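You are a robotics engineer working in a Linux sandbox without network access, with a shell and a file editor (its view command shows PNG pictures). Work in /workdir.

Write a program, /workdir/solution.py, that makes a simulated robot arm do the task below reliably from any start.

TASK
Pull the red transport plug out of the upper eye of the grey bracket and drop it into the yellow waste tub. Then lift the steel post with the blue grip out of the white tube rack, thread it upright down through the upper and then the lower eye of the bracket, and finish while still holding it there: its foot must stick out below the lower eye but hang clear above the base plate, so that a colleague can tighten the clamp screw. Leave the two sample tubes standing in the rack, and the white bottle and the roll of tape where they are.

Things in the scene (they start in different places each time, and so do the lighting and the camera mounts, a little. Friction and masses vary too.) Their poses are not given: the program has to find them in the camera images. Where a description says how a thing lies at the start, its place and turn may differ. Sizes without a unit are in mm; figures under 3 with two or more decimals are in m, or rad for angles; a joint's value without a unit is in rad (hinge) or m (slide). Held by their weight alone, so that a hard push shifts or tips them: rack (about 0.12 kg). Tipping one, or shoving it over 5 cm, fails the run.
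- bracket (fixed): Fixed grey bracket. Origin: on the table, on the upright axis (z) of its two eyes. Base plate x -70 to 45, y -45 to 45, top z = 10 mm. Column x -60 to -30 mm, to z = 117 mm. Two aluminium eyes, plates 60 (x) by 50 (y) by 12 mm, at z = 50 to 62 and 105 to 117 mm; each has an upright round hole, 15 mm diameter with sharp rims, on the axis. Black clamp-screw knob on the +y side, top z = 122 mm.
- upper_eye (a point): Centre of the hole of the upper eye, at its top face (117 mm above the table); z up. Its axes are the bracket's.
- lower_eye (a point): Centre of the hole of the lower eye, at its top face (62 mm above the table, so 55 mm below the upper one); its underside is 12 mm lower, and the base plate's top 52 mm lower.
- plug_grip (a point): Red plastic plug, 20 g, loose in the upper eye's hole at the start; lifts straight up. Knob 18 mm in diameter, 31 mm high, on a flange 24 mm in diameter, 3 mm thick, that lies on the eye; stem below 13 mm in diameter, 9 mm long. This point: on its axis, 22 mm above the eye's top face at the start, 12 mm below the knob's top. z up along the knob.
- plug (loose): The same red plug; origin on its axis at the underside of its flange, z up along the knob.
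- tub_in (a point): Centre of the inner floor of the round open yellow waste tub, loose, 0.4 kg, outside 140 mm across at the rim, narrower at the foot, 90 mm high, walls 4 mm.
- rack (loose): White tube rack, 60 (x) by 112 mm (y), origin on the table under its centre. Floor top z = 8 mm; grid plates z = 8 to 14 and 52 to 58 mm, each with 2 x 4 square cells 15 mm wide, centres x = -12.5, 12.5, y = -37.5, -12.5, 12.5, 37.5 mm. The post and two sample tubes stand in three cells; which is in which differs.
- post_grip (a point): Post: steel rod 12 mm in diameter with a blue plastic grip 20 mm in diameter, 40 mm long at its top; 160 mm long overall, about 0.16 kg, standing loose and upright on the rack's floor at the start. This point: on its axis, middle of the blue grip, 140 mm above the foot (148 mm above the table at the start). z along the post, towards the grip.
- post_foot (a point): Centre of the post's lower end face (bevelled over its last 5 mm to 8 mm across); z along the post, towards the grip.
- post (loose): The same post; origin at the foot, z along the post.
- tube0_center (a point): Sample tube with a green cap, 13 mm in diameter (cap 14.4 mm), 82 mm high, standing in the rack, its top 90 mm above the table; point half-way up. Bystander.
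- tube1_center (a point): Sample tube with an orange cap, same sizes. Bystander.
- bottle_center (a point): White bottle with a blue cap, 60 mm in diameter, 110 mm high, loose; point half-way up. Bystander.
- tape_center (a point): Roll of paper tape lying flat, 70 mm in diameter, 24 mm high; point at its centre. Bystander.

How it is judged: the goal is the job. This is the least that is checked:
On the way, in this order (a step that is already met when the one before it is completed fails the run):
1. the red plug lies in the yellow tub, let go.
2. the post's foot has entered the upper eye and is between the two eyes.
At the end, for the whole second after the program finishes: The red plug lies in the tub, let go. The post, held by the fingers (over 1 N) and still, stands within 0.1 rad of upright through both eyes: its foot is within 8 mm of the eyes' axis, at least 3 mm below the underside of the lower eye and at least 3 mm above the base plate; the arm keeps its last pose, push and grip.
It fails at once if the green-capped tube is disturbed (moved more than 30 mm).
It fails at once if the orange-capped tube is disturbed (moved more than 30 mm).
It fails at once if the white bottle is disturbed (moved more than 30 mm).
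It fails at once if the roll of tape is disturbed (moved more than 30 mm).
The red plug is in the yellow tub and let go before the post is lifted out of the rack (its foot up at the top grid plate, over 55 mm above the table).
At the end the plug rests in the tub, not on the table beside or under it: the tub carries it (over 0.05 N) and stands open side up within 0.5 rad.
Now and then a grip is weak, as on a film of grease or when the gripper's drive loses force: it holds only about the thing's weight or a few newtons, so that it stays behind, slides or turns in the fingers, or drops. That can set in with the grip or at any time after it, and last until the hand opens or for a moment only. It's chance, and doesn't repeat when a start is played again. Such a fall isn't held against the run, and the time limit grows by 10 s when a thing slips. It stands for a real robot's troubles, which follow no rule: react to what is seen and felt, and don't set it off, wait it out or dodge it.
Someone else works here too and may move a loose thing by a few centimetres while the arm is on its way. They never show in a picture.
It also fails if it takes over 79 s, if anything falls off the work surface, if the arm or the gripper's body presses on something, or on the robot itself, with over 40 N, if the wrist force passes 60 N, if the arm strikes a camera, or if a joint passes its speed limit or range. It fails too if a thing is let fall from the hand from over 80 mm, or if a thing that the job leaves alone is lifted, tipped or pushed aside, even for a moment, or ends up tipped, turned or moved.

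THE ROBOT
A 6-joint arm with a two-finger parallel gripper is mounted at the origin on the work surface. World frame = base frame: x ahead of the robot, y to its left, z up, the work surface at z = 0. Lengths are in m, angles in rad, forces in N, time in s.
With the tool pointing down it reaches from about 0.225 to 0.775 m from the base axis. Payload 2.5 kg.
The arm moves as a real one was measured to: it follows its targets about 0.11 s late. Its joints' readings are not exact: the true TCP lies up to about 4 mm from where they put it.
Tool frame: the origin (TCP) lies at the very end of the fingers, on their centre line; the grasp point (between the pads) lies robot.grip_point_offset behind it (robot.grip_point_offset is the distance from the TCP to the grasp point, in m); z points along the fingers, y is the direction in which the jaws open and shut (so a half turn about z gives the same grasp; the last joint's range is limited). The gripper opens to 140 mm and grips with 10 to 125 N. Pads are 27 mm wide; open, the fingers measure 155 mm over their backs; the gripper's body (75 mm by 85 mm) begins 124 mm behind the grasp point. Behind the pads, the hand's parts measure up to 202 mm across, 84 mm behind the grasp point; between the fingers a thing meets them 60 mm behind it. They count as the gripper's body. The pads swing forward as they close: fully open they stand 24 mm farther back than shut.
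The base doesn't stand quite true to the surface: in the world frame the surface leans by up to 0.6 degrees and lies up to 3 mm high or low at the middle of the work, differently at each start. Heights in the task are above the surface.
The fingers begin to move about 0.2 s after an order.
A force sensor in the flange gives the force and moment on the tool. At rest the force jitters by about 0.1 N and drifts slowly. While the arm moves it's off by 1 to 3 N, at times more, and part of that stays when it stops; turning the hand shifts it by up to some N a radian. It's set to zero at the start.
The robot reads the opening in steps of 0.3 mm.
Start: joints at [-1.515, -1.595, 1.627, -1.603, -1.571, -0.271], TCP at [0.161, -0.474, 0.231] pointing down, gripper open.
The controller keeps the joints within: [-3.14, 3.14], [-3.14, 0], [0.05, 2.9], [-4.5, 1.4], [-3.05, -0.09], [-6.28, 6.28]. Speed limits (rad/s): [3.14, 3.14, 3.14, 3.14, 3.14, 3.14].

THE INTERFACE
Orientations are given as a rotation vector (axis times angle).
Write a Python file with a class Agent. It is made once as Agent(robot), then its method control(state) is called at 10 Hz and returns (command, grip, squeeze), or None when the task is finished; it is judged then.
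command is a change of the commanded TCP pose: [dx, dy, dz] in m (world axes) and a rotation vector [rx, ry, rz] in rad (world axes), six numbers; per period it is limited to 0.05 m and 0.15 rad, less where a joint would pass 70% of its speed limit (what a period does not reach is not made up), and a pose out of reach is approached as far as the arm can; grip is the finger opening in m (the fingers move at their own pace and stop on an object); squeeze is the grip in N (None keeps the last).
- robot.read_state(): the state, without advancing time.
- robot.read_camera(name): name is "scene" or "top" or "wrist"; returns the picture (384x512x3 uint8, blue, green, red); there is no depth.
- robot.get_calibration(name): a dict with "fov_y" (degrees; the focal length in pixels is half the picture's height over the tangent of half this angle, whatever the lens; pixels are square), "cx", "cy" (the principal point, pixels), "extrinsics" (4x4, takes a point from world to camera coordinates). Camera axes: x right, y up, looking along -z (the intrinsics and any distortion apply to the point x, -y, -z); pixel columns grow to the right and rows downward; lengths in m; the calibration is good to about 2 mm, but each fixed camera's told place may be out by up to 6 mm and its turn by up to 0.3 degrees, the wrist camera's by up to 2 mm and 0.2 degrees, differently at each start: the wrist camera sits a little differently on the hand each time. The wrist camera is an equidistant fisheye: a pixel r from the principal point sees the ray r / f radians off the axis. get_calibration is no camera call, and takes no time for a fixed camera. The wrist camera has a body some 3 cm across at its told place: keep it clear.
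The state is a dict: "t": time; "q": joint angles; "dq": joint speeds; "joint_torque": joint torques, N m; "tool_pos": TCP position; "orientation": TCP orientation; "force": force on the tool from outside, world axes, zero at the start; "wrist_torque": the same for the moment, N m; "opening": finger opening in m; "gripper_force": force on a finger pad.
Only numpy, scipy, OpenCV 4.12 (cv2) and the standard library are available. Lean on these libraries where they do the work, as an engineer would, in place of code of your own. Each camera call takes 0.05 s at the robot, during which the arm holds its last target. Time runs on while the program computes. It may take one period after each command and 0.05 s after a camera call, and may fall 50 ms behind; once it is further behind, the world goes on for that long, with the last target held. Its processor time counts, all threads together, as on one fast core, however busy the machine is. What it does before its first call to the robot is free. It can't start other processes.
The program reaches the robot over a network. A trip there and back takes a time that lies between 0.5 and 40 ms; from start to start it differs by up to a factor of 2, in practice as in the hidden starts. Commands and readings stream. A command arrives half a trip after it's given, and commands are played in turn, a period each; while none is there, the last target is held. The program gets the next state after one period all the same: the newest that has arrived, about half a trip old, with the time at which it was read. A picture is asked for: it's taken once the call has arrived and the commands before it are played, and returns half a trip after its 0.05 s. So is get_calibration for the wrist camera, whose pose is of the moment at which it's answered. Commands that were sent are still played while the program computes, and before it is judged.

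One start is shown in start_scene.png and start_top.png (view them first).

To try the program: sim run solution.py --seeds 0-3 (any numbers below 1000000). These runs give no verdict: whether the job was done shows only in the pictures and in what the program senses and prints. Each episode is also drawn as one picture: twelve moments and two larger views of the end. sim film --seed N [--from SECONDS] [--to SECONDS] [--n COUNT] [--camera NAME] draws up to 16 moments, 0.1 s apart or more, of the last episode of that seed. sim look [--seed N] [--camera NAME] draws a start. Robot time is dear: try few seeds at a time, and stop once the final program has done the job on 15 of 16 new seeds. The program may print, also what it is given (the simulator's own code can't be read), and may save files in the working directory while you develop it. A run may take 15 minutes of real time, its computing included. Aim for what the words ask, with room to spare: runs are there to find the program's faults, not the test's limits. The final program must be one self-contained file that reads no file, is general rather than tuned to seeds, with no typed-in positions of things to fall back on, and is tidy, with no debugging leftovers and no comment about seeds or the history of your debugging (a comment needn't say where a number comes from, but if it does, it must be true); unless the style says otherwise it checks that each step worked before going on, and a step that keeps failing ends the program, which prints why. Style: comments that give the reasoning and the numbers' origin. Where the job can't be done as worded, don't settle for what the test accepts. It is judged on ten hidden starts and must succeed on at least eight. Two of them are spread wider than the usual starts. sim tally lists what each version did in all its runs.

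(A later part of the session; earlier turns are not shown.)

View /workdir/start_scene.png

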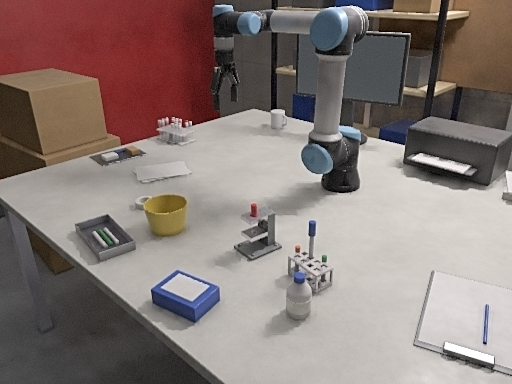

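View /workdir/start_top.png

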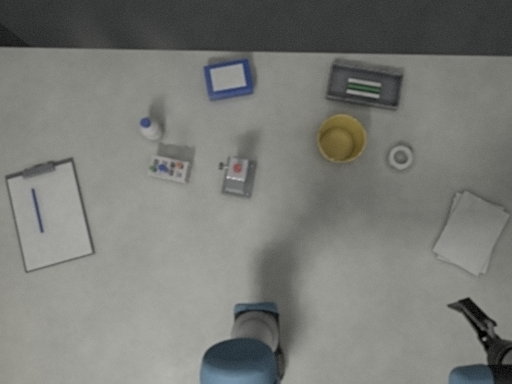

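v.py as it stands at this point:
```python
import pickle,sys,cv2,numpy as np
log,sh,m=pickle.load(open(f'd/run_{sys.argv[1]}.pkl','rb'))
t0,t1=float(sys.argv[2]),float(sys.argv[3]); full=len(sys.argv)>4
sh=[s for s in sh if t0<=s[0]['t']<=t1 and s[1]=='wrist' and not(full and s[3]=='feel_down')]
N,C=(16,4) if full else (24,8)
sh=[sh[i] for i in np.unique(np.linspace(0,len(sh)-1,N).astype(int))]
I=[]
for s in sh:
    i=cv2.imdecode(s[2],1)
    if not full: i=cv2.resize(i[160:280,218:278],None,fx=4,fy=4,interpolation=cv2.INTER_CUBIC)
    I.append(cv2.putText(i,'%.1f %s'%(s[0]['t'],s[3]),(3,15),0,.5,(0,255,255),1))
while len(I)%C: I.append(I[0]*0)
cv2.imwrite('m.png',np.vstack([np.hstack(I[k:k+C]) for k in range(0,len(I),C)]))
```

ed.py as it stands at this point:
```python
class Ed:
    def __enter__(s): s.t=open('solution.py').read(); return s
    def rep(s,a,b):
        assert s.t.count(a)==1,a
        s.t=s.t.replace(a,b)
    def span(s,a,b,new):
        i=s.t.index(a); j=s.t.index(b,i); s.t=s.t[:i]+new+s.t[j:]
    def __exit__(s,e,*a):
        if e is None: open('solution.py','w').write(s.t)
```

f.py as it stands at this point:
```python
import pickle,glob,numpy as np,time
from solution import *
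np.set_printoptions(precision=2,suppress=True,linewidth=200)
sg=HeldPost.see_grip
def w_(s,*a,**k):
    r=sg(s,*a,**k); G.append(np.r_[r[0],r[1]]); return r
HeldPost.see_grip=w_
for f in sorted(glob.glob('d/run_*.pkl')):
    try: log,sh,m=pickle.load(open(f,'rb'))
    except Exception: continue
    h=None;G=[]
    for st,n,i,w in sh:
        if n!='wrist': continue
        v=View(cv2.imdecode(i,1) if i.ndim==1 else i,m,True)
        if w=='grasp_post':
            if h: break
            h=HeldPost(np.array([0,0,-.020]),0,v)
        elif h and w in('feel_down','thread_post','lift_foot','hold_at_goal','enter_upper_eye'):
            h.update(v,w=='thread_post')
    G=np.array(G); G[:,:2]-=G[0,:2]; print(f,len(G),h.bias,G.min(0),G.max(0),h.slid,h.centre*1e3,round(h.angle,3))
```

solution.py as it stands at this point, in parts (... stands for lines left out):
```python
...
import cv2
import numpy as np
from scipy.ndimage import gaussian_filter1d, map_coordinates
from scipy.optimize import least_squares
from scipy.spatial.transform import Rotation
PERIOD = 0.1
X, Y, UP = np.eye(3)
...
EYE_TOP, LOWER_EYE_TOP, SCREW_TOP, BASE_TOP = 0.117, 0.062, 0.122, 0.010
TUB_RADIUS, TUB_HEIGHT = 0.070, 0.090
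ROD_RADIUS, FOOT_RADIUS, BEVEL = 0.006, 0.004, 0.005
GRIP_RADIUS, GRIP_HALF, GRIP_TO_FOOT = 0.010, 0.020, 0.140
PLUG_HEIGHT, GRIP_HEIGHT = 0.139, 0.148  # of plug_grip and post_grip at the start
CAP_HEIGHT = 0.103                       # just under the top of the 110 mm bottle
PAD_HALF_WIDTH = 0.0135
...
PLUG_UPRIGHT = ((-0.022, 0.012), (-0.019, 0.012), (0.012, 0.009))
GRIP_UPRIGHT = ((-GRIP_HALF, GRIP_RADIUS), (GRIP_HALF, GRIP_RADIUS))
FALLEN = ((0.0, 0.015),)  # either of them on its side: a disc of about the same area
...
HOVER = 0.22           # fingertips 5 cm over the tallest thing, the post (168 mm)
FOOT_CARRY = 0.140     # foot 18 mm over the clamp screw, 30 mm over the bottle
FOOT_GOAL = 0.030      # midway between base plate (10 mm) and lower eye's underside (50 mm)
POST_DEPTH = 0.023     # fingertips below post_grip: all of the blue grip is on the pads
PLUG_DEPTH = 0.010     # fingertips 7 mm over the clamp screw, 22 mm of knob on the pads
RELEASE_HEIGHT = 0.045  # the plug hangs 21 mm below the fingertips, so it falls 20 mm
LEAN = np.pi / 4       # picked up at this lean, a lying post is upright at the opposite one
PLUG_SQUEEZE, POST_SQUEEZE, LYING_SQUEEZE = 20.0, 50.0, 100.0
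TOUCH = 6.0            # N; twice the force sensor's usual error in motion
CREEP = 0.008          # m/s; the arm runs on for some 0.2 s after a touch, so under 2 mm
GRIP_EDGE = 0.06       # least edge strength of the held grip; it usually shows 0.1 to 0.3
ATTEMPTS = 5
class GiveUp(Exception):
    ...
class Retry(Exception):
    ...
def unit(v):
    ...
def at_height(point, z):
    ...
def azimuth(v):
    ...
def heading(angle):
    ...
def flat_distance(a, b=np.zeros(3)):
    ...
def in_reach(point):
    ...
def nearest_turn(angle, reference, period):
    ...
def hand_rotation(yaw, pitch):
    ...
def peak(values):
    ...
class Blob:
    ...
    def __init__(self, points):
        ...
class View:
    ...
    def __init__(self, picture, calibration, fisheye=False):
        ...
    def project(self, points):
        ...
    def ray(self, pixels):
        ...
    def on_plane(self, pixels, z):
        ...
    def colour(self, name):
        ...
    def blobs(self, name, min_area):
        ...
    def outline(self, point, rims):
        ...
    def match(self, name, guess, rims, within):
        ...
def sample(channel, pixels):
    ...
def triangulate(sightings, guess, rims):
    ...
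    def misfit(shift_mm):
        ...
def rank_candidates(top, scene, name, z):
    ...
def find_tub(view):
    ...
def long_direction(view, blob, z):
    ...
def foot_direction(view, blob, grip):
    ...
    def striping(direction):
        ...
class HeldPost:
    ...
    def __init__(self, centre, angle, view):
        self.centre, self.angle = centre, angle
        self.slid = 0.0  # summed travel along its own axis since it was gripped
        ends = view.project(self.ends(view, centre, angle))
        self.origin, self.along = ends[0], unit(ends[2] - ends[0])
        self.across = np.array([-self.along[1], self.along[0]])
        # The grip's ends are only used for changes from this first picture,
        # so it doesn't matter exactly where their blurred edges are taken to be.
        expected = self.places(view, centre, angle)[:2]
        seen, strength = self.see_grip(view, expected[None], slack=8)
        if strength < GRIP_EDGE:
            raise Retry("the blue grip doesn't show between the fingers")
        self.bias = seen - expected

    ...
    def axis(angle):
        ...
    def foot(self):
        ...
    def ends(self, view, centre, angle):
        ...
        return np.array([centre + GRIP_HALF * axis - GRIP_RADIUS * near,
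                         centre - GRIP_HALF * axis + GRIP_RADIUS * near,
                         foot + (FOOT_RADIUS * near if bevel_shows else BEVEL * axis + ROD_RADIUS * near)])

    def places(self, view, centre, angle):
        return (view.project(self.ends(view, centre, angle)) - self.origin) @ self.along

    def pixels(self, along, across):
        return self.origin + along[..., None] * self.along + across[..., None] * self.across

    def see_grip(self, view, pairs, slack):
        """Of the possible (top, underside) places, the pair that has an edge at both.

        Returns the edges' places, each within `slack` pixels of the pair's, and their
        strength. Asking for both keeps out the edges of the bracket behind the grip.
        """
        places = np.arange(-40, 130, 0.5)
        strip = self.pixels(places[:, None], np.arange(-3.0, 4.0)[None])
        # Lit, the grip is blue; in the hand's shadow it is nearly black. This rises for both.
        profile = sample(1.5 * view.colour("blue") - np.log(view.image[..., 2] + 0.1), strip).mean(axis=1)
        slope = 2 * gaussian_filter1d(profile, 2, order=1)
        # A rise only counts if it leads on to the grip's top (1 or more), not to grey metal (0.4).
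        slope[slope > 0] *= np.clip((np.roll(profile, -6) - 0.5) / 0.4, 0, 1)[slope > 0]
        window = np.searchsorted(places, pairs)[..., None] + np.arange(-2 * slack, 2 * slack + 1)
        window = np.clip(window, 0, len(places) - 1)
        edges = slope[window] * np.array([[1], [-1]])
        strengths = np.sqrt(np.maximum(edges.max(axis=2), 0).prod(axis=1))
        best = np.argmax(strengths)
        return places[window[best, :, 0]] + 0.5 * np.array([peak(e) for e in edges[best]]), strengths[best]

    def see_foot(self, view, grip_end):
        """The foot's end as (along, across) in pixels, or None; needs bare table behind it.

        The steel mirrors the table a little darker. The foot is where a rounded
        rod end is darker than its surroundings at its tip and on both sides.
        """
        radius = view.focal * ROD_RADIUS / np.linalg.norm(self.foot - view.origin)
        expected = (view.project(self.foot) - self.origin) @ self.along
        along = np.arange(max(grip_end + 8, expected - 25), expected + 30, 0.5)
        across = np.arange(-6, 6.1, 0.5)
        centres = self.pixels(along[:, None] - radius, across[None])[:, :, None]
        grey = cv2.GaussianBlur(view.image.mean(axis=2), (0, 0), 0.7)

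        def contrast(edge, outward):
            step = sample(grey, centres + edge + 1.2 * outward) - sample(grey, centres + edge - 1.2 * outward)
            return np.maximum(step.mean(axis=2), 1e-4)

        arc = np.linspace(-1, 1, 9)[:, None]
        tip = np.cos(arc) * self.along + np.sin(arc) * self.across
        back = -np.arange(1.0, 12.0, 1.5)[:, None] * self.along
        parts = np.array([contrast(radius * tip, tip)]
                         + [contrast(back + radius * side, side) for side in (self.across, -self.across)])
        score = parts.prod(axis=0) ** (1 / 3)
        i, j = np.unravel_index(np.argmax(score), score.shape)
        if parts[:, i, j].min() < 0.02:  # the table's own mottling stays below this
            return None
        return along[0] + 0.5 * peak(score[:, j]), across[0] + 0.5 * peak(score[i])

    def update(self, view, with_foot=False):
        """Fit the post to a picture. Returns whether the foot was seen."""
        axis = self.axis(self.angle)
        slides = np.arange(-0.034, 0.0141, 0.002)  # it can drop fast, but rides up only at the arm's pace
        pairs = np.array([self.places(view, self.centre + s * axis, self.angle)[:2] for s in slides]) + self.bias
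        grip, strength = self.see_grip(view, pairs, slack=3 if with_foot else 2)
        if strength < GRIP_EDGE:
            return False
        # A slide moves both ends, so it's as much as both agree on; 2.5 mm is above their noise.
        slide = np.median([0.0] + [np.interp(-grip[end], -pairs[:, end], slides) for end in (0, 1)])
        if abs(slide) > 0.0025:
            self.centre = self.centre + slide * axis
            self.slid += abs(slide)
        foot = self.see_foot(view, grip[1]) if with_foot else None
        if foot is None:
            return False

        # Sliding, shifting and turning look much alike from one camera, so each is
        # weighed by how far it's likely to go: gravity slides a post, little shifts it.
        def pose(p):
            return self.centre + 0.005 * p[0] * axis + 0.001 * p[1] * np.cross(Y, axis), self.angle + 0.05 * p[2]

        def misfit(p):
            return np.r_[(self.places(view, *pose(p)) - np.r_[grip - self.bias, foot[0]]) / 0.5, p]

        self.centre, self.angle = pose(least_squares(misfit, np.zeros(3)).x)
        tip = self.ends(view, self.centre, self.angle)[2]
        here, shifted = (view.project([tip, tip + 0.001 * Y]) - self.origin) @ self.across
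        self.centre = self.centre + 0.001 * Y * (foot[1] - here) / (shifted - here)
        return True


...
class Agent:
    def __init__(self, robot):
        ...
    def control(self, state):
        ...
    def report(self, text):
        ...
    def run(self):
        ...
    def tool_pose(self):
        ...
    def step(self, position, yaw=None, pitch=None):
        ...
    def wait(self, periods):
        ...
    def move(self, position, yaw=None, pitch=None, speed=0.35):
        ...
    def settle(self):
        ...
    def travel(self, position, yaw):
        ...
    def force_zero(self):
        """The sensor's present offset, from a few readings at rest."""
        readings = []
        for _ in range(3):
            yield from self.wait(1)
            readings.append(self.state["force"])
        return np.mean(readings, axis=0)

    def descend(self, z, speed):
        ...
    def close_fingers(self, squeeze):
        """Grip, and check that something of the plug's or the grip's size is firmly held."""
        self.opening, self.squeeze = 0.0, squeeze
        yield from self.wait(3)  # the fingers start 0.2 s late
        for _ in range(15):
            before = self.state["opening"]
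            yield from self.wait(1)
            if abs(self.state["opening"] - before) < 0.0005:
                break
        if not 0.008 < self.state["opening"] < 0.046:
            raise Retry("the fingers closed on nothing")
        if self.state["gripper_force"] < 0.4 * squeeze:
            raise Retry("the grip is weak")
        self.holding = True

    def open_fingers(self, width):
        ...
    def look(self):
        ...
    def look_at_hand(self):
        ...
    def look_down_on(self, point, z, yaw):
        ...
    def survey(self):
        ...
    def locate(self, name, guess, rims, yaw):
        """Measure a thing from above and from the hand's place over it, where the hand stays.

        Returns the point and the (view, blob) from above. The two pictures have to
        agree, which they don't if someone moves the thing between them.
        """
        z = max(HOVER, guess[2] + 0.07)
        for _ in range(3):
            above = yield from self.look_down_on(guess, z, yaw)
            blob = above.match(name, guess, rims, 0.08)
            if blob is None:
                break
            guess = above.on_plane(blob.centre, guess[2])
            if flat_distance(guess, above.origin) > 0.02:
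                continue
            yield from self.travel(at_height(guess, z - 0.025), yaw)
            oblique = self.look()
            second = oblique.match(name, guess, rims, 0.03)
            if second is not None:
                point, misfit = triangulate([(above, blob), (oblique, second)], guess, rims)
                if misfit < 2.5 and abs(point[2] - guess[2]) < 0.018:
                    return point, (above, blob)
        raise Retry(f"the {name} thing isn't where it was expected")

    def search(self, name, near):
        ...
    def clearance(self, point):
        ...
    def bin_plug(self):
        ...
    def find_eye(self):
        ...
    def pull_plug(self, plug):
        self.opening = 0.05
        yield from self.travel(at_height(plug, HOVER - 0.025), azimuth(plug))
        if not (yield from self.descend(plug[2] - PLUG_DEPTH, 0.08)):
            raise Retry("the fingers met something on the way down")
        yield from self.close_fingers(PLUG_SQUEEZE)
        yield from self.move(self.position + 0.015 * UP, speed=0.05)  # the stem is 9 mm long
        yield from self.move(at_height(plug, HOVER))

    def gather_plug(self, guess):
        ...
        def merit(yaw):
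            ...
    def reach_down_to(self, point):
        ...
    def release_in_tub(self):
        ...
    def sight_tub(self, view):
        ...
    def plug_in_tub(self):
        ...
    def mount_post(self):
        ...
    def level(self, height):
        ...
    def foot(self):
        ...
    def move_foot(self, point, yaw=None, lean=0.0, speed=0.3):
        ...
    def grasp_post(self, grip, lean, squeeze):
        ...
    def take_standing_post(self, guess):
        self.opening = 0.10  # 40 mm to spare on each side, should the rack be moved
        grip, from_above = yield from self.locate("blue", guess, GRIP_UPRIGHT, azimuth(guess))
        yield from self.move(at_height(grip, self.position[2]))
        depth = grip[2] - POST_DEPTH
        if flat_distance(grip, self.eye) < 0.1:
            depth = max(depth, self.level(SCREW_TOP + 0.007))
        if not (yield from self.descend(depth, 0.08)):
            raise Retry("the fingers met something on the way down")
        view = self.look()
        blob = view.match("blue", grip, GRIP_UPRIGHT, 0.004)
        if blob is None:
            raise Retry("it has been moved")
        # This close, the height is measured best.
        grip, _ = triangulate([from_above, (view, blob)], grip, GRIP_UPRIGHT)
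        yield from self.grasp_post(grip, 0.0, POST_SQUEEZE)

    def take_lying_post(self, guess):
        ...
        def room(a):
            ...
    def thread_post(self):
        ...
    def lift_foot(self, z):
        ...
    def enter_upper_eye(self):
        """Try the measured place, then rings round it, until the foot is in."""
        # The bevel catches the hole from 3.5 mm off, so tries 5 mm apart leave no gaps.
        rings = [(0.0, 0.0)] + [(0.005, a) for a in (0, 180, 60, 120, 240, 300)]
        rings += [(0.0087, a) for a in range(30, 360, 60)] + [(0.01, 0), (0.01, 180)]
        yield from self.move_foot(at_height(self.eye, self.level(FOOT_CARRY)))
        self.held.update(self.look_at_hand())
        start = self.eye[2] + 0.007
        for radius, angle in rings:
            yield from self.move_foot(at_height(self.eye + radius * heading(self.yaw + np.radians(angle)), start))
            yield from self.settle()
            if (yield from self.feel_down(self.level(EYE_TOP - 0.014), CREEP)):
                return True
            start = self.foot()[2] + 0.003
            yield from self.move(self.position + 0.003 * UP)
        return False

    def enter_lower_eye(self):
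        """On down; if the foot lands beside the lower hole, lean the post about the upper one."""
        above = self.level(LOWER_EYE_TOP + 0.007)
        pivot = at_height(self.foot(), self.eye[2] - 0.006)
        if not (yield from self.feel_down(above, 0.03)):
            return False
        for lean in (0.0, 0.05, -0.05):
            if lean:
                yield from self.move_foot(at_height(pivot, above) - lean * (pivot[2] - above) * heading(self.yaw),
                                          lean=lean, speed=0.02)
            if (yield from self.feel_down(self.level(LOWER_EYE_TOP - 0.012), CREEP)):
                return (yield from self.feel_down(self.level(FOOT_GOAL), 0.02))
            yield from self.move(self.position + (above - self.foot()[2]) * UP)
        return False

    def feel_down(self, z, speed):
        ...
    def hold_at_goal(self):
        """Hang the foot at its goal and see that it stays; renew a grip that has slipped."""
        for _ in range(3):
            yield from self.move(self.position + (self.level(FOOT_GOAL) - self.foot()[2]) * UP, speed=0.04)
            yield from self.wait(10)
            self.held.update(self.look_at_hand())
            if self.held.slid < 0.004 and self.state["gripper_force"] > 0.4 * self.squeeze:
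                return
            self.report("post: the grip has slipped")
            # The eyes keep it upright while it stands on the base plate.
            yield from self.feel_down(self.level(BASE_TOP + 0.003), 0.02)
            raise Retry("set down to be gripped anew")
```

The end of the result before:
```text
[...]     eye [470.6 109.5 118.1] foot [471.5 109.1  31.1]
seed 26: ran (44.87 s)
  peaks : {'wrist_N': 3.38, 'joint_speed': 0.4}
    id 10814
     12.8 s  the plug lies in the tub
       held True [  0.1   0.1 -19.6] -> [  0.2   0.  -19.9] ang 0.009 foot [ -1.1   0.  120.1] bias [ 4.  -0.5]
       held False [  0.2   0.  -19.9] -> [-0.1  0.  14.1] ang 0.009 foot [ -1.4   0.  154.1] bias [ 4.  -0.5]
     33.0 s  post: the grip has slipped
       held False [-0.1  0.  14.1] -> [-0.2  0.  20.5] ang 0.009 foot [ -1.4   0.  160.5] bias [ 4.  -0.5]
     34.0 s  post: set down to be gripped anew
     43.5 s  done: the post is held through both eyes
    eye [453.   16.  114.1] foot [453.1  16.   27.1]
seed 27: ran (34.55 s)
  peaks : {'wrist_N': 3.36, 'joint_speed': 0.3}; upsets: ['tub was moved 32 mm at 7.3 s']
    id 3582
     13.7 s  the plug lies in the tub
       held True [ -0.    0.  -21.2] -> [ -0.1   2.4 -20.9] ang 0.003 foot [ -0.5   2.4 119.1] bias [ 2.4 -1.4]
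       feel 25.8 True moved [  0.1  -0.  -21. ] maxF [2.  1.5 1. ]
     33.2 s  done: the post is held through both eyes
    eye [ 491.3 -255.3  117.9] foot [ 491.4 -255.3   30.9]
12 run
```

```bash
cd /workdir; python3 v.py 10814 27 36; cp m.png m2.png;  python3 v.py 6776 15 42; python3 - <<'E'
import pickle,numpy as np
np.set_printoptions(precision=1,suppress=True,linewidth=200)
for i,a,b in [(6776,16.2,17.8),(6776,25.5,29),(25176,4.8,5.8),(25176,24.4,25.7),(23151,17.2,18.7),(10814,30,34)]:
    log,sh,m=pickle.load(open(f'd/run_{i}.pkl','rb')); print(i)
    for st,p,n in log[::1 if b-a<2 else 2]:
        if a<st['t']<b: print('%.2f z %.1f open %.1f gf %.1f'%(st['t'],st['tool_pos'][2]*1e3,st['opening']*1e3,st['gripper_force']),st['force'],n[2:4])
E
```

View /workdir/m2.png

View /workdir/m.png

```text
6776
16.31 z 126.9 open 100.0 gf 0.0 [-0.   0.9  0.3] ['take_standing_post', 'grasp_post']
16.41 z 126.9 open 100.0 gf 0.0 [-0.1  0.8  0.6] ['take_standing_post', 'grasp_post']
16.51 z 126.9 open 77.6 gf 0.0 [-0.4  0.8  0.5] ['take_standing_post', 'grasp_post']
16.61 z 126.9 open 52.5 gf 0.0 [-0.4  1.1  0.6] ['take_standing_post', 'grasp_post']
16.71 z 126.9 open 27.8 gf 0.0 [-0.4  0.8  0.6] ['take_standing_post', 'grasp_post']
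16.81 z 127.1 open 18.0 gf 48.9 [-0.6  0.6  3.2] ['take_standing_post', 'grasp_post']
16.91 z 127.1 open 18.0 gf 48.9 [-0.3  0.7  3.2] ['thread_post', 'thread_post']
17.07 z 127.3 open 19.3 gf 16.7 [-0.2  0.7 -1.1] ['thread_post', 'thread_post']
17.17 z 130.3 open 19.3 gf 15.1 [-0.8  0.  -1.3] ['thread_post', 'thread_post']
17.27 z 137.4 open 19.3 gf 13.0 [ 0.2 -0.1 -2.1] ['thread_post', 'thread_post']
17.37 z 148.2 open 19.0 gf 10.1 [-0.8 -0.1 -0.6] ['thread_post', 'thread_post']
17.47 z 161.8 open 18.0 gf 15.2 [-1.   0.7 -2. ] ['thread_post', 'thread_post']
17.57 z 177.3 open 0.3 gf 0.0 [-0.8 -0.6  1. ] ['search', 'open_fingers']
17.67 z 190.8 open 0.0 gf 0.0 [-0.2  0.8  2.4] ['search', 'open_fingers']
17.77 z 193.7 open 0.0 gf 0.0 [-0.  -0.   0.7] ['search', 'open_fingers']
6776
25.67 z 209.9 open 18.0 gf 48.7 [-0.1  0.3 -1.6] ['thread_post', 'thread_post']
25.87 z 239.2 open 18.0 gf 48.7 [-0.4  0.3 -1. ] ['thread_post', 'thread_post']
26.07 z 257.3 open 18.0 gf 48.7 [-0.  -0.2 -0.6] ['thread_post', 'thread_post']
26.32 z 260.8 open 18.0 gf 48.7 [ 0.  -0.5 -0.7] ['thread_post', 'thread_post']
26.52 z 260.8 open 18.0 gf 48.7 [-0.3 -0.3 -1.7] ['thread_post', 'thread_post']
26.72 z 261.0 open 17.3 gf 53.9 [-0.3 -1.  -2.4] ['thread_post', 'thread_post']
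26.92 z 261.1 open 17.3 gf 53.9 [ 1.  -0.8 -0.7] ['thread_post', 'thread_post']
27.12 z 261.1 open 17.3 gf 53.9 [ 0.6 -1.9 -1.4] ['thread_post', 'thread_post']
27.32 z 261.1 open 17.3 gf 54.0 [ 1.  -0.4 -0.8] ['thread_post', 'thread_post']
27.52 z 261.1 open 17.3 gf 54.0 [-0.6 -0.3 -2.5] ['thread_post', 'thread_post']
27.72 z 261.1 open 17.3 gf 54.0 [-0.8  2.1 -1.1] ['thread_post', 'thread_post']
27.92 z 261.1 open 17.3 gf 54.0 [ 0.3  0.4 -1.4] ['thread_post', 'thread_post']
28.12 z 261.0 open 17.3 gf 54.0 [-0.7  2.1 -0.7] ['thread_post', 'thread_post']
28.32 z 261.0 open 17.3 gf 54.0 [-1.1 -0.  -0.9] ['thread_post', 'thread_post']
28.57 z 261.8 open 17.3 gf 54.0 [-2.5 -0.7 -1.3] ['thread_post', 'thread_post']
28.77 z 264.9 open 17.3 gf 54.1 [-0.6  0.3 -1.6] ['thread_post', 'thread_post']
28.98 z 268.1 open 17.3 gf 54.1 [ 0.9 -0.2 -0.8] ['thread_post', 'thread_post']
25176
4.81 z 130.2 open 16.3 gf 21.3 [-0.2  1.1  1.2] ['pull_plug', 'close_fingers']
4.91 z 130.2 open 16.3 gf 21.3 [0.2 1.4 1.3] ['pull_plug', 'move']
5.01 z 130.4 open 17.3 gf 9.3 [-0.3  0.7 -0.2] ['pull_plug', 'move']
5.11 z 132.0 open 18.0 gf 1.2 [ 0.3  1.  -0.2] ['pull_plug', 'move']
5.21 z 135.4 open 18.0 gf 1.0 [-0.3  0.4 -0.5] ['pull_plug', 'move']
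5.31 z 139.6 open 18.0 gf 0.8 [-0.   0.8 -0.7] ['pull_plug', 'move']
5.41 z 143.1 open 18.0 gf 0.8 [-0.6  1.1  0.3] ['pull_plug', 'move']
5.51 z 145.7 open 17.6 gf 1.0 [-0.5  1.6 -0.9] ['pull_plug', 'move']
5.61 z 152.0 open 10.2 gf 0.0 [-0.3  1.2 -1.9] ['pull_plug', 'move']
5.71 z 165.1 open 0.0 gf 0.0 [ 0.3  1.1 -1.2] ['search', 'open_fingers']
25176
24.48 z 125.4 open 100.0 gf 0.0 [-1.2  0.5 -0. ] ['take_standing_post', 'grasp_post']
24.57 z 125.4 open 77.6 gf 0.0 [-1.3  1.2 -0.5] ['take_standing_post', 'grasp_post']
24.68 z 125.4 open 52.5 gf 0.0 [-1.1  0.6 -0.3] ['take_standing_post', 'grasp_post']
24.77 z 125.4 open 27.8 gf 0.0 [-1.   0.9  0. ] ['take_standing_post', 'grasp_post']
24.88 z 125.6 open 18.0 gf 48.9 [-1.3  1.   2.6] ['take_standing_post', 'grasp_post']
24.98 z 125.6 open 18.0 gf 48.9 [-1.3  1.1  3. ] ['thread_post', 'thread_post']
25.12 z 125.9 open 19.7 gf 6.4 [-0.9  0.5 -0.9] ['thread_post', 'thread_post']
25.23 z 128.9 open 19.7 gf 3.5 [-1.1  0.2 -1.5] ['thread_post', 'thread_post']
25.32 z 135.9 open 19.7 gf 3.0 [-1.5  1.2 -1.1] ['thread_post', 'thread_post']
25.43 z 146.7 open 19.7 gf 2.3 [-1.   0.4 -0.5] ['thread_post', 'thread_post']
25.52 z 160.2 open 19.3 gf 3.3 [-0.7  0.3  0.3] ['thread_post', 'thread_post']
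25.62 z 175.7 open 1.0 gf 0.0 [-1.   0.6  0.5] ['search', 'open_fingers']
23151
17.22 z 131.2 open 100.0 gf 0.0 [-2.7 -2.2  0.8] ['take_standing_post', 'grasp_post']
17.37 z 131.1 open 100.0 gf 0.0 [-2.8 -1.8  0.4] ['take_standing_post', 'grasp_post']
17.47 z 131.1 open 100.0 gf 0.0 [-2.8 -1.7  0.2] ['take_standing_post', 'grasp_post']
17.57 z 131.1 open 77.6 gf 0.0 [-2.7 -1.8  0.5] ['take_standing_post', 'grasp_post']
17.67 z 131.1 open 52.5 gf 0.0 [-2.8 -2.   0.4] ['take_standing_post', 'grasp_post']
17.77 z 131.1 open 27.8 gf 0.0 [-3.  -1.9  0.6] ['take_standing_post', 'grasp_post']
17.87 z 131.4 open 17.6 gf 49.2 [-2.8 -1.7  2.4] ['take_standing_post', 'grasp_post']
17.97 z 131.3 open 17.6 gf 49.2 [-3.  -2.1  2.6] ['thread_post', 'thread_post']
18.12 z 131.6 open 19.7 gf 6.1 [-2.8 -2.  -0.4] ['thread_post', 'thread_post']
18.22 z 135.1 open 19.7 gf 4.7 [-2.9 -2.2 -0.3] ['thread_post', 'thread_post']
18.32 z 143.3 open 19.7 gf 3.9 [-2.9 -2.2 -0.7] ['thread_post', 'thread_post']
18.42 z 155.6 open 19.7 gf 2.7 [-3.6 -1.9 -0.7] ['thread_post', 'thread_post']
18.52 z 170.8 open 11.2 gf 0.0 [-2.9 -1.6  0.9] ['thread_post', 'thread_post']
18.62 z 188.0 open 0.0 gf 0.0 [-2.4 -0.6  0.1] ['search', 'open_fingers']
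10814
30.10 z 170.1 open 17.6 gf 48.9 [-0.8  0.3 -1.9] ['thread_post', 'thread_post']
30.35 z 168.5 open 17.6 gf 48.9 [-0.3  0.6 -2. ] ['thread_post', 'thread_post']
30.60 z 167.1 open 17.6 gf 48.9 [-0.1  0.3 -0.9] ['thread_post', 'thread_post']
30.80 z 167.1 open 17.6 gf 48.9 [ 0.1  0.2 -1.2] ['thread_post', 'thread_post']
31.00 z 165.1 open 17.6 gf 48.9 [-0.4  0.2 -1.7] ['thread_post', 'thread_post']
31.25 z 161.4 open 17.6 gf 48.9 [ 0.5 -0.1 -2. ] ['hold_at_goal', 'move']
31.45 z 164.4 open 17.6 gf 48.9 [ 0.   0.4 -2.1] ['hold_at_goal', 'move']
31.65 z 171.1 open 17.6 gf 48.9 [-0.4  1.  -2.4] ['hold_at_goal', 'move']
31.85 z 177.8 open 17.6 gf 48.9 [ 0.1 -0.1 -1.9] ['hold_at_goal', 'move']
32.05 z 180.9 open 17.6 gf 48.9 [ 0.5  1.  -2.6] ['hold_at_goal', 'wait']
32.25 z 181.1 open 17.6 gf 48.9 [ 0.3  0.8 -2.4] ['hold_at_goal', 'wait']
32.45 z 181.1 open 17.6 gf 48.9 [ 0.3  0.9 -2.7] ['hold_at_goal', 'wait']
32.65 z 181.1 open 17.6 gf 48.9 [ 0.4  1.  -2.6] ['hold_at_goal', 'wait']
32.85 z 181.1 open 17.6 gf 48.9 [ 0.6  1.1 -2.7] ['hold_at_goal', 'wait']
33.10 z 181.1 open 17.6 gf 48.9 [ 0.5  1.1 -2.7] ['hold_at_goal', 'feel_down']
33.30 z 181.1 open 17.6 gf 48.9 [ 0.5  0.9 -2.4] ['hold_at_goal', 'feel_down']
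33.50 z 179.1 open 17.6 gf 48.9 [ 0.4  0.8 -2.1] ['hold_at_goal', 'feel_down']
33.75 z 174.9 open 17.6 gf 48.9 [ 0.   0.1 -1.4] ['hold_at_goal', 'feel_down']
33.95 z 171.4 open 17.6 gf 48.9 [ 0.3  0.3 -2.6] ['search', 'open_fingers']
```

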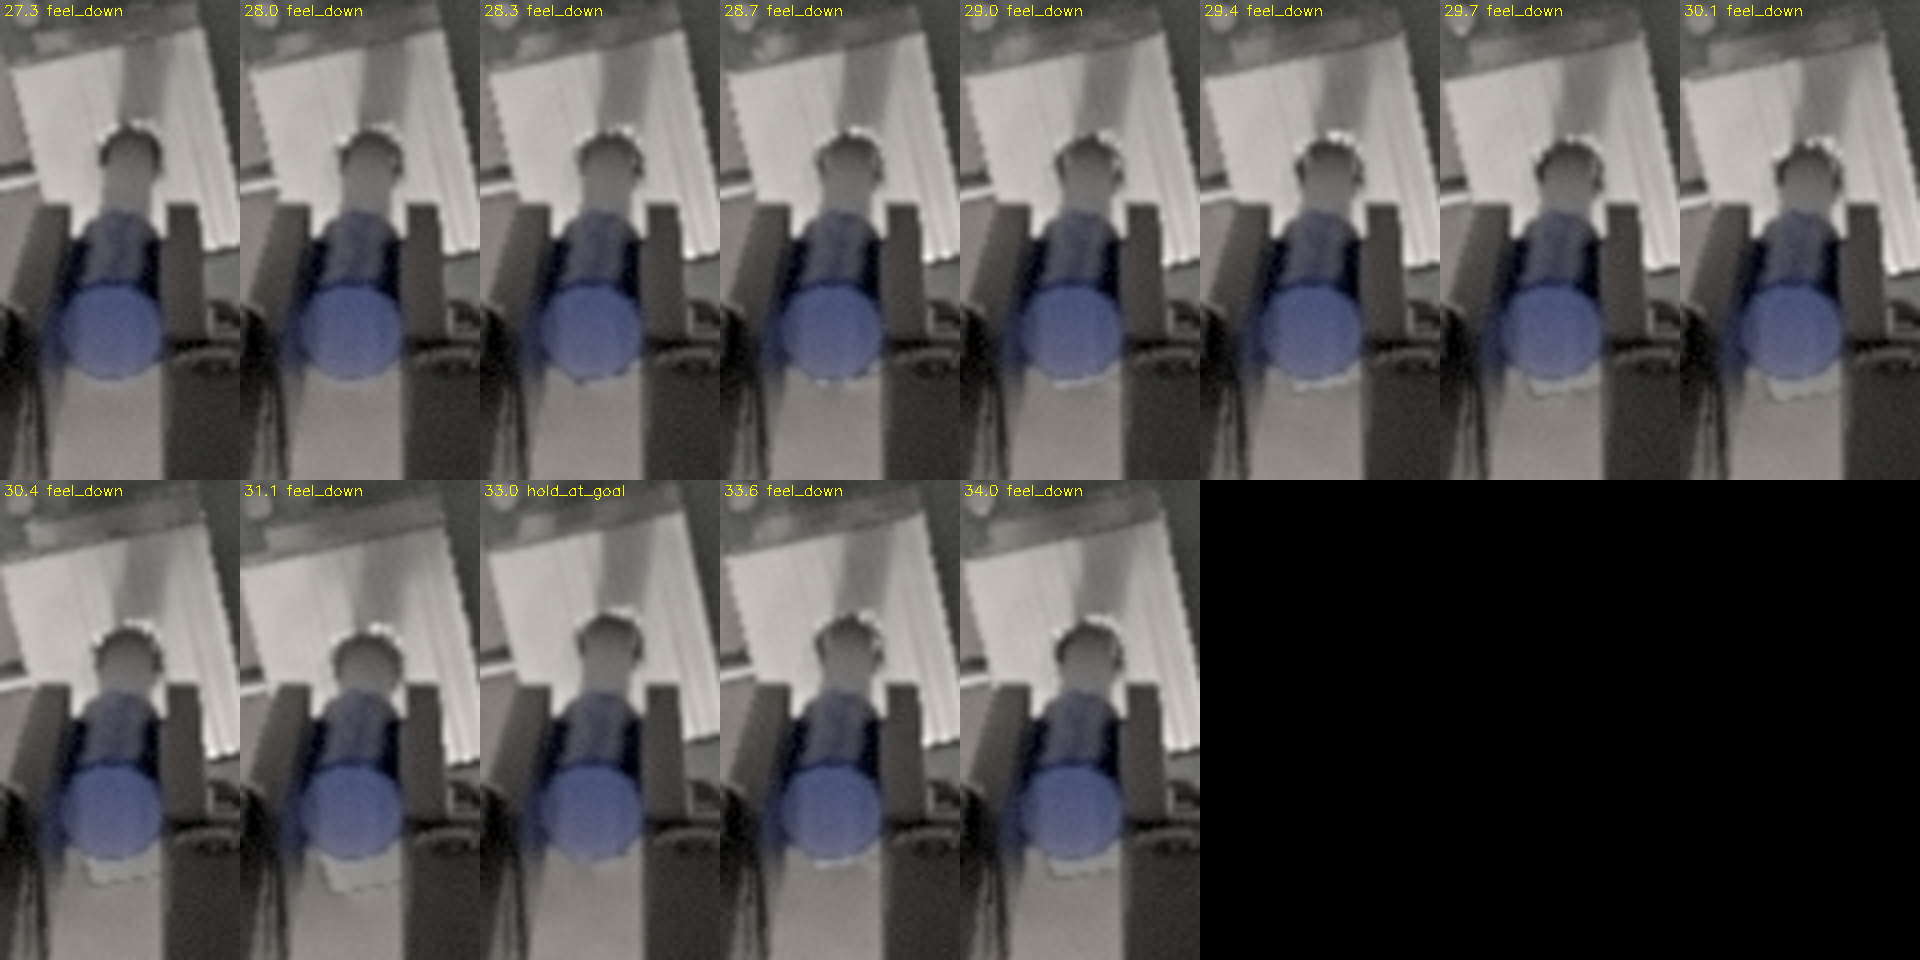

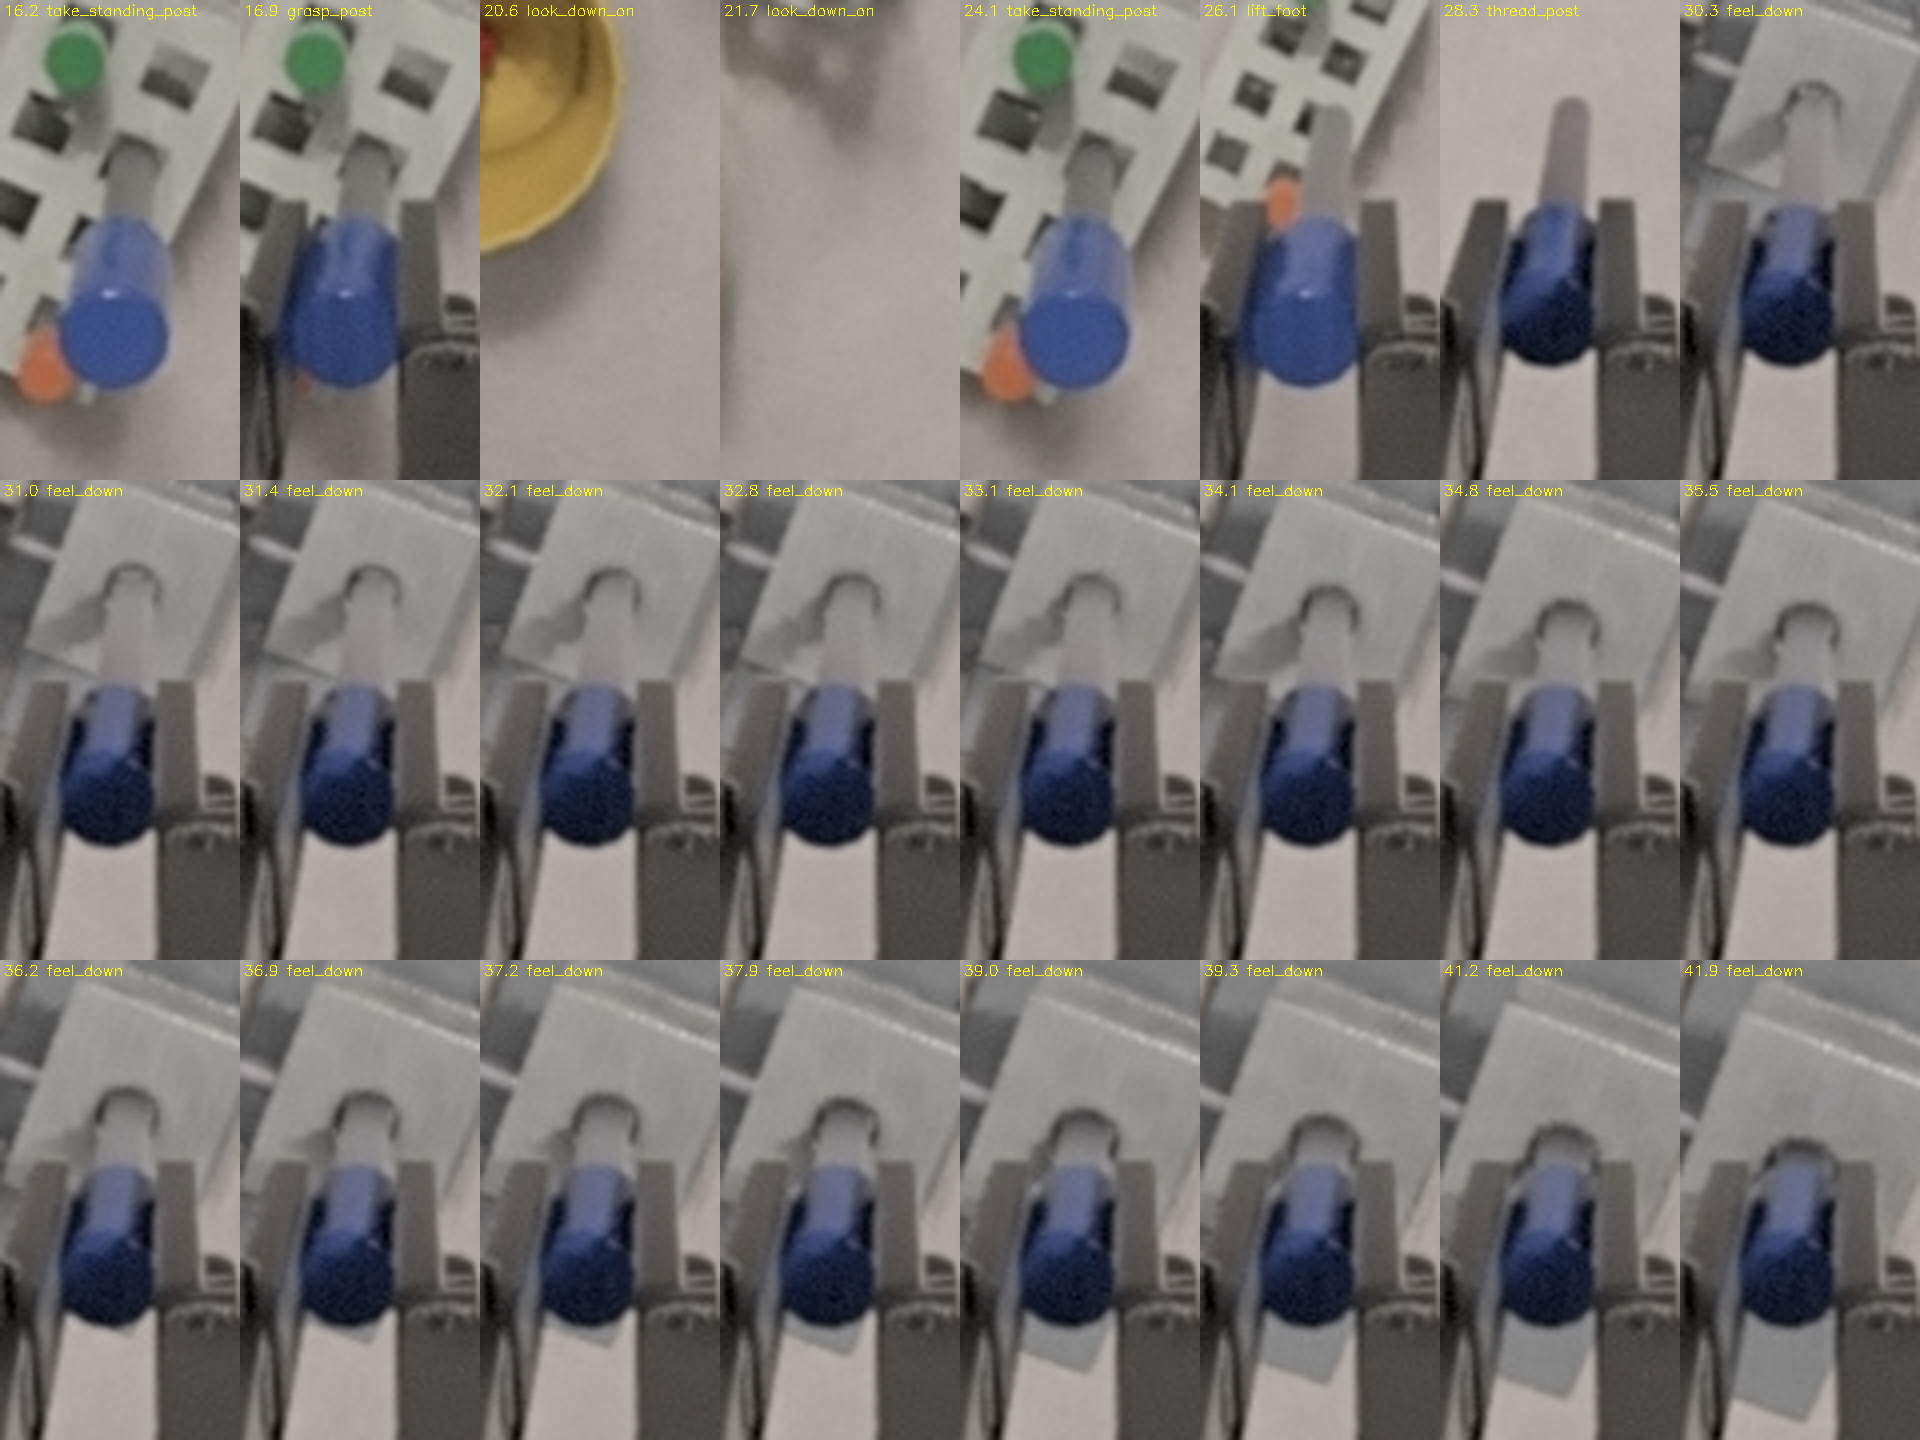

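```bash
cd /workdir; python3 - <<'E'
from ed import Ed
with Ed() as e:
    e.span('    def see_grip(self','    def see_foot','''    def see_grip(self, view, pairs, slack, likelihood=1.0):
        """Of the possible (top, underside) places, the pair that has an edge at both.

        Returns the edges' places, each within `slack` pixels of the pair's, and their
        strength. Asking for both keeps out the edges of the bracket behind the grip.
        """
        places = np.arange(-40, 130, 0.5)
        strip = self.pixels(places[:, None], np.arange(-3.0, 4.0)[None])
        # Lit, the grip is blue; in the hand's shadow it is nearly black. This rises for both.
        blue = sample(view.colour("blue"), strip).mean(axis=1)
        profile = 1.5 * blue - sample(np.log(view.image[..., 2] + 0.1), strip).mean(axis=1)
        slope = 2 * gaussian_filter1d(profile, 2, order=1)
        # The top's edge leads from something not blue to the grip (about 1; grey metal has 0.4).
        onto_grip = np.clip((np.roll(profile, -6) - 0.5) / 0.3, 0, 1)
        from_grey = np.clip((0.2 - np.roll(blue, 8)) / 0.1, 0, 1)
        slope = np.where(slope > 0, slope * onto_grip * from_grey, slope)
        window = np.searchsorted(places, pairs)[..., None] + np.arange(-2 * slack, 2 * slack + 1)
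        window = np.clip(window, 0, len(places) - 1)
        edges = slope[window] * np.array([[1], [-1]])
        strengths = np.sqrt(np.maximum(edges.max(axis=2), 0).prod(axis=1))
        best = np.argmax(strengths * likelihood)
        return places[window[best, :, 0]] + 0.5 * np.array([peak(e) for e in edges[best]]), strengths[best]

''')
    e.rep("self.see_grip(view, pairs, slack=3 if with_foot else 2)","self.see_grip(view, pairs, 3 if with_foot else 2, np.exp(-np.abs(slides) / 0.04))")
    e.rep('''        if self.state["gripper_force"] < 0.4 * squeeze:
            raise Retry("the grip is weak")
        self.holding = True
''','''        if self.grip_is_weak():
            raise Retry("the grip is weak")
        self.holding = True

    def grip_is_weak(self):
        return self.state["gripper_force"] < 0.6 * self.squeeze  # a sound grip reads within 15 %

    def start_lift(self, height):
        """Lift while the thing is still in its hole, and put it back if the grip gives."""
        start = self.position.copy()
        yield from self.move(start + height * UP, speed=0.05)
        yield from self.wait(1)  # the readings trail the command
        if self.grip_is_weak():
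            yield from self.move(start)
            raise Retry("the grip is weak")
''')
    e.rep('''        yield from self.move(self.position + 0.015 * UP, speed=0.05)  # the stem is 9 mm long
        yield from self.move(at_height(plug, HOVER))
''','''        yield from self.start_lift(0.006)  # the stem is 9 mm long
        yield from self.move(at_height(plug, HOVER), speed=0.2)
''')
    e.rep('''        yield from self.grasp_post(grip, 0.0, POST_SQUEEZE)
''','''        yield from self.grasp_post(grip, 0.0, POST_SQUEEZE)
        yield from self.start_lift(0.015)
''')
    e.span('        for _ in range(3):\n            yield from self.move(self.position + (self.level(FOOT_GOAL)','THE_END' if 0 else '            raise Retry("set down','''        yield from self.move(self.position + (self.level(FOOT_GOAL) - self.foot()[2]) * UP, speed=0.04)
        yield from self.wait(10)
        self.held.update(self.look_at_hand())
        if self.held.slid > 0.004 or self.grip_is_weak():
            # The eyes keep it upright while it stands on the base plate.
            yield from self.feel_down(self.level(BASE_TOP + 0.005), 0.015)
''')
    e.rep('"set down to be gripped anew"','"the grip has slipped; gripping it anew"')
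E
python3 - <<'E'
t=open('f.py').read().replace("            if h: break\n","            if h: G=np.array(G); print('   first',G.min(0),G.max(0),h.slid); G=[]\n")
open('f.py','w').write(t)
E
python3 f.py
```

```text
   first [ 3.96 45.49  0.09] [ 7.   45.77  0.15] 0.0
d/run_10814.pkl 2 [4.31 2.78] [-0.86 -3.59  0.09] [0.   0.   0.11] 0.0 [  0.   0. -20.] 0
d/run_11264.pkl 29 [ 2.69 -1.37] [-0.84 -0.14  0.24] [0.02 0.14 0.33] 0.0 [  0.15  -1.32 -20.36] 0.009
d/run_11552.pkl 29 [ 4.44 -0.38] [-0.07  0.    0.09] [2.4  1.85 0.28] 0.003421961802380809 [  0.33   1.21 -17.19] 0.009
d/run_13104.pkl 29 [ 1.76 -1.44] [ 0.   -0.36  0.24] [0.71 0.04 0.38] 0.0 [ -0.01   0.67 -19.4 ] 0.009
d/run_14070.pkl 29 [ 1.66 -1.23] [ 0.   -0.23  0.16] [0.48 0.11 0.23] 0.0 [  0.06   0.32 -19.71] 0.006
d/run_14127.pkl 29 [ 4.94 -0.15] [-0.06  0.    0.23] [0.27 0.27 0.31] 0.0 [  0.05  -0.06 -19.87] 0.008
d/run_1420.pkl 29 [ 2.28 -1.63] [-0.17 -0.3   0.24] [0.   0.   0.33] 0.0 [  0.18   1.15 -20.69] 0.012
d/run_14574.pkl 29 [ 4.44 -0.1 ] [-0.38 -0.2   0.15] [0.15 0.21 0.22] 0.0 [  0.22   0.34 -20.39] 0.009
d/run_15940.pkl 29 [ 3.3  -0.66] [-0.42 -0.21  0.21] [0.05 0.3  0.27] 0.0 [  0.06   1.14 -20.68] 0.001
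d/run_16195.pkl 29 [5.95 0.92] [-0.2  -0.36  0.16] [0.26 0.04 0.31] 0.0 [ -0.13  -0.17 -19.56] 0.003
d/run_17395.pkl 78 [ 2.31 -1.38] [-0.18 -0.16  0.16] [0.14 0.15 0.33] 0.0 [  0.06   0.07 -20.12] 0.003
   first [ 4.94 45.96  0.07] [ 6.5 50.   0.2] 0.0
d/run_1769.pkl 2 [1.41 6.57] [0.   0.   0.19] [0.01 1.18 0.2 ] 0.0 [  0.   0. -20.] 0
d/run_18145.pkl 29 [ 5.13 -0.07] [-0.6  -0.82  0.12] [0.09 0.04 0.27] 0.0 [  0.11   1.34 -20.43] 0.009
d/run_22795.pkl 78 [ 2.97 -1.33] [-0.44 -0.1   0.23] [0.   0.06 0.34] 0.0 [  0.19   1.11 -20.65] 0.006
   first [ 3.36 44.73  0.1 ] [ 4.6  47.5   0.22] 0.0
d/run_22963.pkl 2 [4.66 8.2 ] [0.   0.   0.11] [0.84 4.   0.12] 0.0 [  0.   0. -20.] 0
   first [ 4.03 45.8   0.21] [ 4.03 45.8   0.21] 0.0
d/run_23151.pkl 30 [ 3.49 -0.33] [-0.76 -0.19  0.14] [0.   0.05 0.24] 0.0 [  0.08  -2.66 -20.41] 0.005
d/run_25062.pkl 29 [ 4.56 -0.34] [-0.64 -0.16  0.14] [0.24 0.25 0.25] 0.0 [  0.2    0.28 -20.36] 0.014
   first [ 1.1  43.39  0.21] [ 1.1  43.39  0.21] 0.0
d/run_25176.pkl 29 [ 1.68 -1.96] [ 0.   -0.03  0.18] [0.75 0.28 0.3 ] 0.0 [  0.19   0.76 -19.8 ] 0.023
d/run_2708.pkl 29 [ 0.97 -2.04] [-0.6   0.    0.25] [0.   0.3  0.34] 0.0 [  0.27   0.66 -21.21] 0.003
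d/run_3582.pkl 29 [ 1.62 -1.82] [ 0.   -0.06  0.21] [1.69 0.3  0.29] 0.0 [ -0.03   2.44 -19.71] 0.005
d/run_39965.pkl 29 [ 3.01 -1.23] [-0.08 -0.48  0.17] [0.22 0.07 0.28] 0.0 [  0.14  -0.74 -20.31] 0.017
d/run_4096.pkl 29 [ 0.93 -2.21] [-0.23 -0.08  0.28] [0.   0.09 0.35] 0.0 [  0.15   0.04 -20.54] 0.006
d/run_529.pkl 29 [6.93 1.29] [-0.81 -0.29  0.09] [0.07 0.24 0.21] 0.0 [  0.18   0.62 -20.59] 0.006
d/run_654.pkl 29 [ 0.64 -1.99] [ 0.   -0.34  0.2 ] [0.64 0.36 0.33] 0.0 [  0.17  -0.27 -19.68] 0.011
   first [ 1.68 44.19  0.18] [ 1.68 44.19  0.18] 0.0
   first [ 1.58 44.23  0.12] [ 7.45 47.36  0.3 ] 0.0075538476365697065
d/run_6776.pkl 2 [3.95 3.12] [-0.45 -3.42  0.21] [0.   0.   0.27] 0.0 [  0.   0. -20.] 0
d/run_6903.pkl 29 [ 2.92 -1.11] [-0.09 -0.01  0.21] [0.12 0.18 0.35] 0.0 [  0.1   -1.24 -20.17] 0.006
d/run_8624.pkl 29 [ 2.38 -1.54] [-0.73 -0.09  0.16] [0.01 0.26 0.27] 0.0 [  0.28  -1.93 -20.71] 0.012
d/run_9971.pkl 78 [ 3.99 -0.7 ] [ 0.   -0.1   0.24] [0.45 0.09 0.34] 0.0 [  0.07   0.37 -19.88] 0.012
```

```bash
cd /workdir; python3 - <<'E'
from ed import Ed
with Ed() as e:
    e.rep('''        expected = self.places(view, centre, angle)[:2]
        seen, strength = self.see_grip(view, expected[None], slack=8)
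''','''        # As a rule they show 3 pixels and 1 pixel inside the ideal outline.
        pairs = self.slid_places(view, np.arange(-0.010, 0.0101, 0.002)) + (3.0, -1.0)
        seen, strength = self.see_grip(view, pairs, 2)
''')
    e.rep("self.bias = seen - expected","self.bias = seen - self.places(view, centre, angle)[:2]")
    e.rep('''    def pixels(self''','''    def slid_places(self, view, slides):
        """Where the grip's two ends would show after each of some slides up its axis."""
        axis = self.axis(self.angle)
        return np.array([self.places(view, self.centre + s * axis, self.angle)[:2] for s in slides])

    def pixels(self''')
    e.rep("np.array([self.places(view, self.centre + s * axis, self.angle)[:2] for s in slides]) + self.bias","self.slid_places(view, slides) + self.bias")
    e.rep("start = self.eye[2] + 0.007","start = self.eye[2] + 0.009")
    e.rep("LOWER_EYE_TOP + 0.007","LOWER_EYE_TOP + 0.008")
E
python3 f.py | awk '{print}' | grep -A1 first
cat > r.sh <<'E'
sim run ${2:-dev.py} --seeds $1 | grep -v -e drawn -e printed: -e 'feel.*True moved \[ *-\?0\. *-\?0\. ' | sed 's/np.float64//g; s/(forces.*limit)//'
E
echo '{"drop":{"a":["release_in_tub",6]}}' > opt.json; sh r.sh 2-3
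echo '{"drop":{"a":["thread_post/move_foot",10]}}' > opt.json; sh r.sh 4-5
```

```text
   first [ 3.96 45.49  0.09] [ 7.   45.77  0.15] 0.0
d/run_10814.pkl 2 [4.31 2.7 ] [-0.86 -3.5   0.09] [0.   0.   0.11] 0.0 [  0.   0. -20.] 0
--
   first [ 4.94 45.96  0.07] [ 6.5 50.   0.2] 0.0
seed 2: ran (33.34 s)
  peaks : {'wrist_N': 2.75, 'joint_speed': 0.39}
    id 22795
    INJECT drop 6.8083
      7.6 s  plug: it slipped out of the fingers
     11.6 s  the plug lies in the tub
       held True [  0.   -0.2 -20.4] -> [  0.1   0.7 -20.7] ang 0.004 foot [ -0.6   0.7 119.3] bias [ 3.3 -0.9]
     32.0 s  done: the post is held through both eyes
    eye [517.7  74.7 116.3] foot [517.8  74.7  29.3]
seed 3: ran (67.06 s)
  peaks : {'wrist_N': 19.23, 'joint_speed': 0.42}; upsets: ['tub was moved 25 mm at 7.1 s']
    id 17395
    INJECT drop 6.6083
      7.4 s  plug: it slipped out of the fingers
     21.8 s  plug: it slipped out of the fingers
     46.2 s  the plug lies in the tub
       held True [ -0.    0.1 -21.8] -> [  0.1   0.1 -22. ] ang -0.000 foot [  0.1   0.1 118. ] bias [ 3.3 -0.7]
     65.7 s  done: the post is held through both eyes
    eye [ 619.5 -191.9  115.7] foot [ 619.5 -191.9   28.7]
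2 run
seed 4: ran (83.11 s)
  peaks : {'wrist_N': 37.59, 'joint_speed': 0.58}
    id 529
     12.8 s  the plug lies in the tub
     18.2 s  post: the grip is weak
       held True [  0.    0.2 -17.8] -> [  0.4   0.6 -14.7] ang 0.006 foot [ -0.5   0.6 125.3] bias [5.7 0.4]
    INJECT drop 28.5833
     29.3 s  post: it slipped out of the fingers
       held True [-6.7 -0.  -6.8] -> [-5.9 -4.  -3.7] ang -0.724 foot [ 86.8  -4.  101.2] bias [-1.  -1.1]
       feel 69.3 False moved [  0.    0.  -12.2] maxF [ 0.8  0.9 10.3]
       feel 71.3 False moved [ 0.   0.  -2.5] maxF [ 0.6  0.6 11.4]
       feel 79.2 True moved [  0.   -0.1 -20. ] maxF [1.8 2.1 1. ]
       feel 80.7 True moved [ -0.1  -0.8 -20. ] maxF [1.1 3.1 2.6]
     81.8 s  done: the post is held through both eyes
    eye [ 625.2 -229.1  117.5] foot [ 626.9 -225.3   30.5]
seed 5: ran (69.67 s)
  peaks : {'wrist_N': 29.58, 'joint_speed': 0.62}
    id 11552
     12.4 s  the plug lies in the tub
    INJECT drop 19.4167
       held False [  0.    0.  -19.3] -> [  0.    0.  -19.3] ang 0.000 foot [  0.    0.  120.7] bias [ 4.  -0.7]
     20.2 s  post: it slipped out of the fingers
       held True [-8.5  0.  -5.1] -> [-7.8 -1.3 -2.6] ang -0.775 foot [90.2 -1.3 97.4] bias [1.  1.4]
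     68.3 s  done: the post is held through both eyes
    eye [ 541.3 -246.9  112.6] foot [ 541.3 -246.9   25.6]
2 run
Traceback (most recent call last):
  File "/workdir/f.py", line 17, in <module>
    h=HeldPost(np.array([0,0,-.020]),0,v)
  File "/workdir/solution.py", line 257, in __init__
    raise Retry("the blue grip doesn't show between the fingers")
solution.Retry: the blue grip doesn't show between the fingers
```

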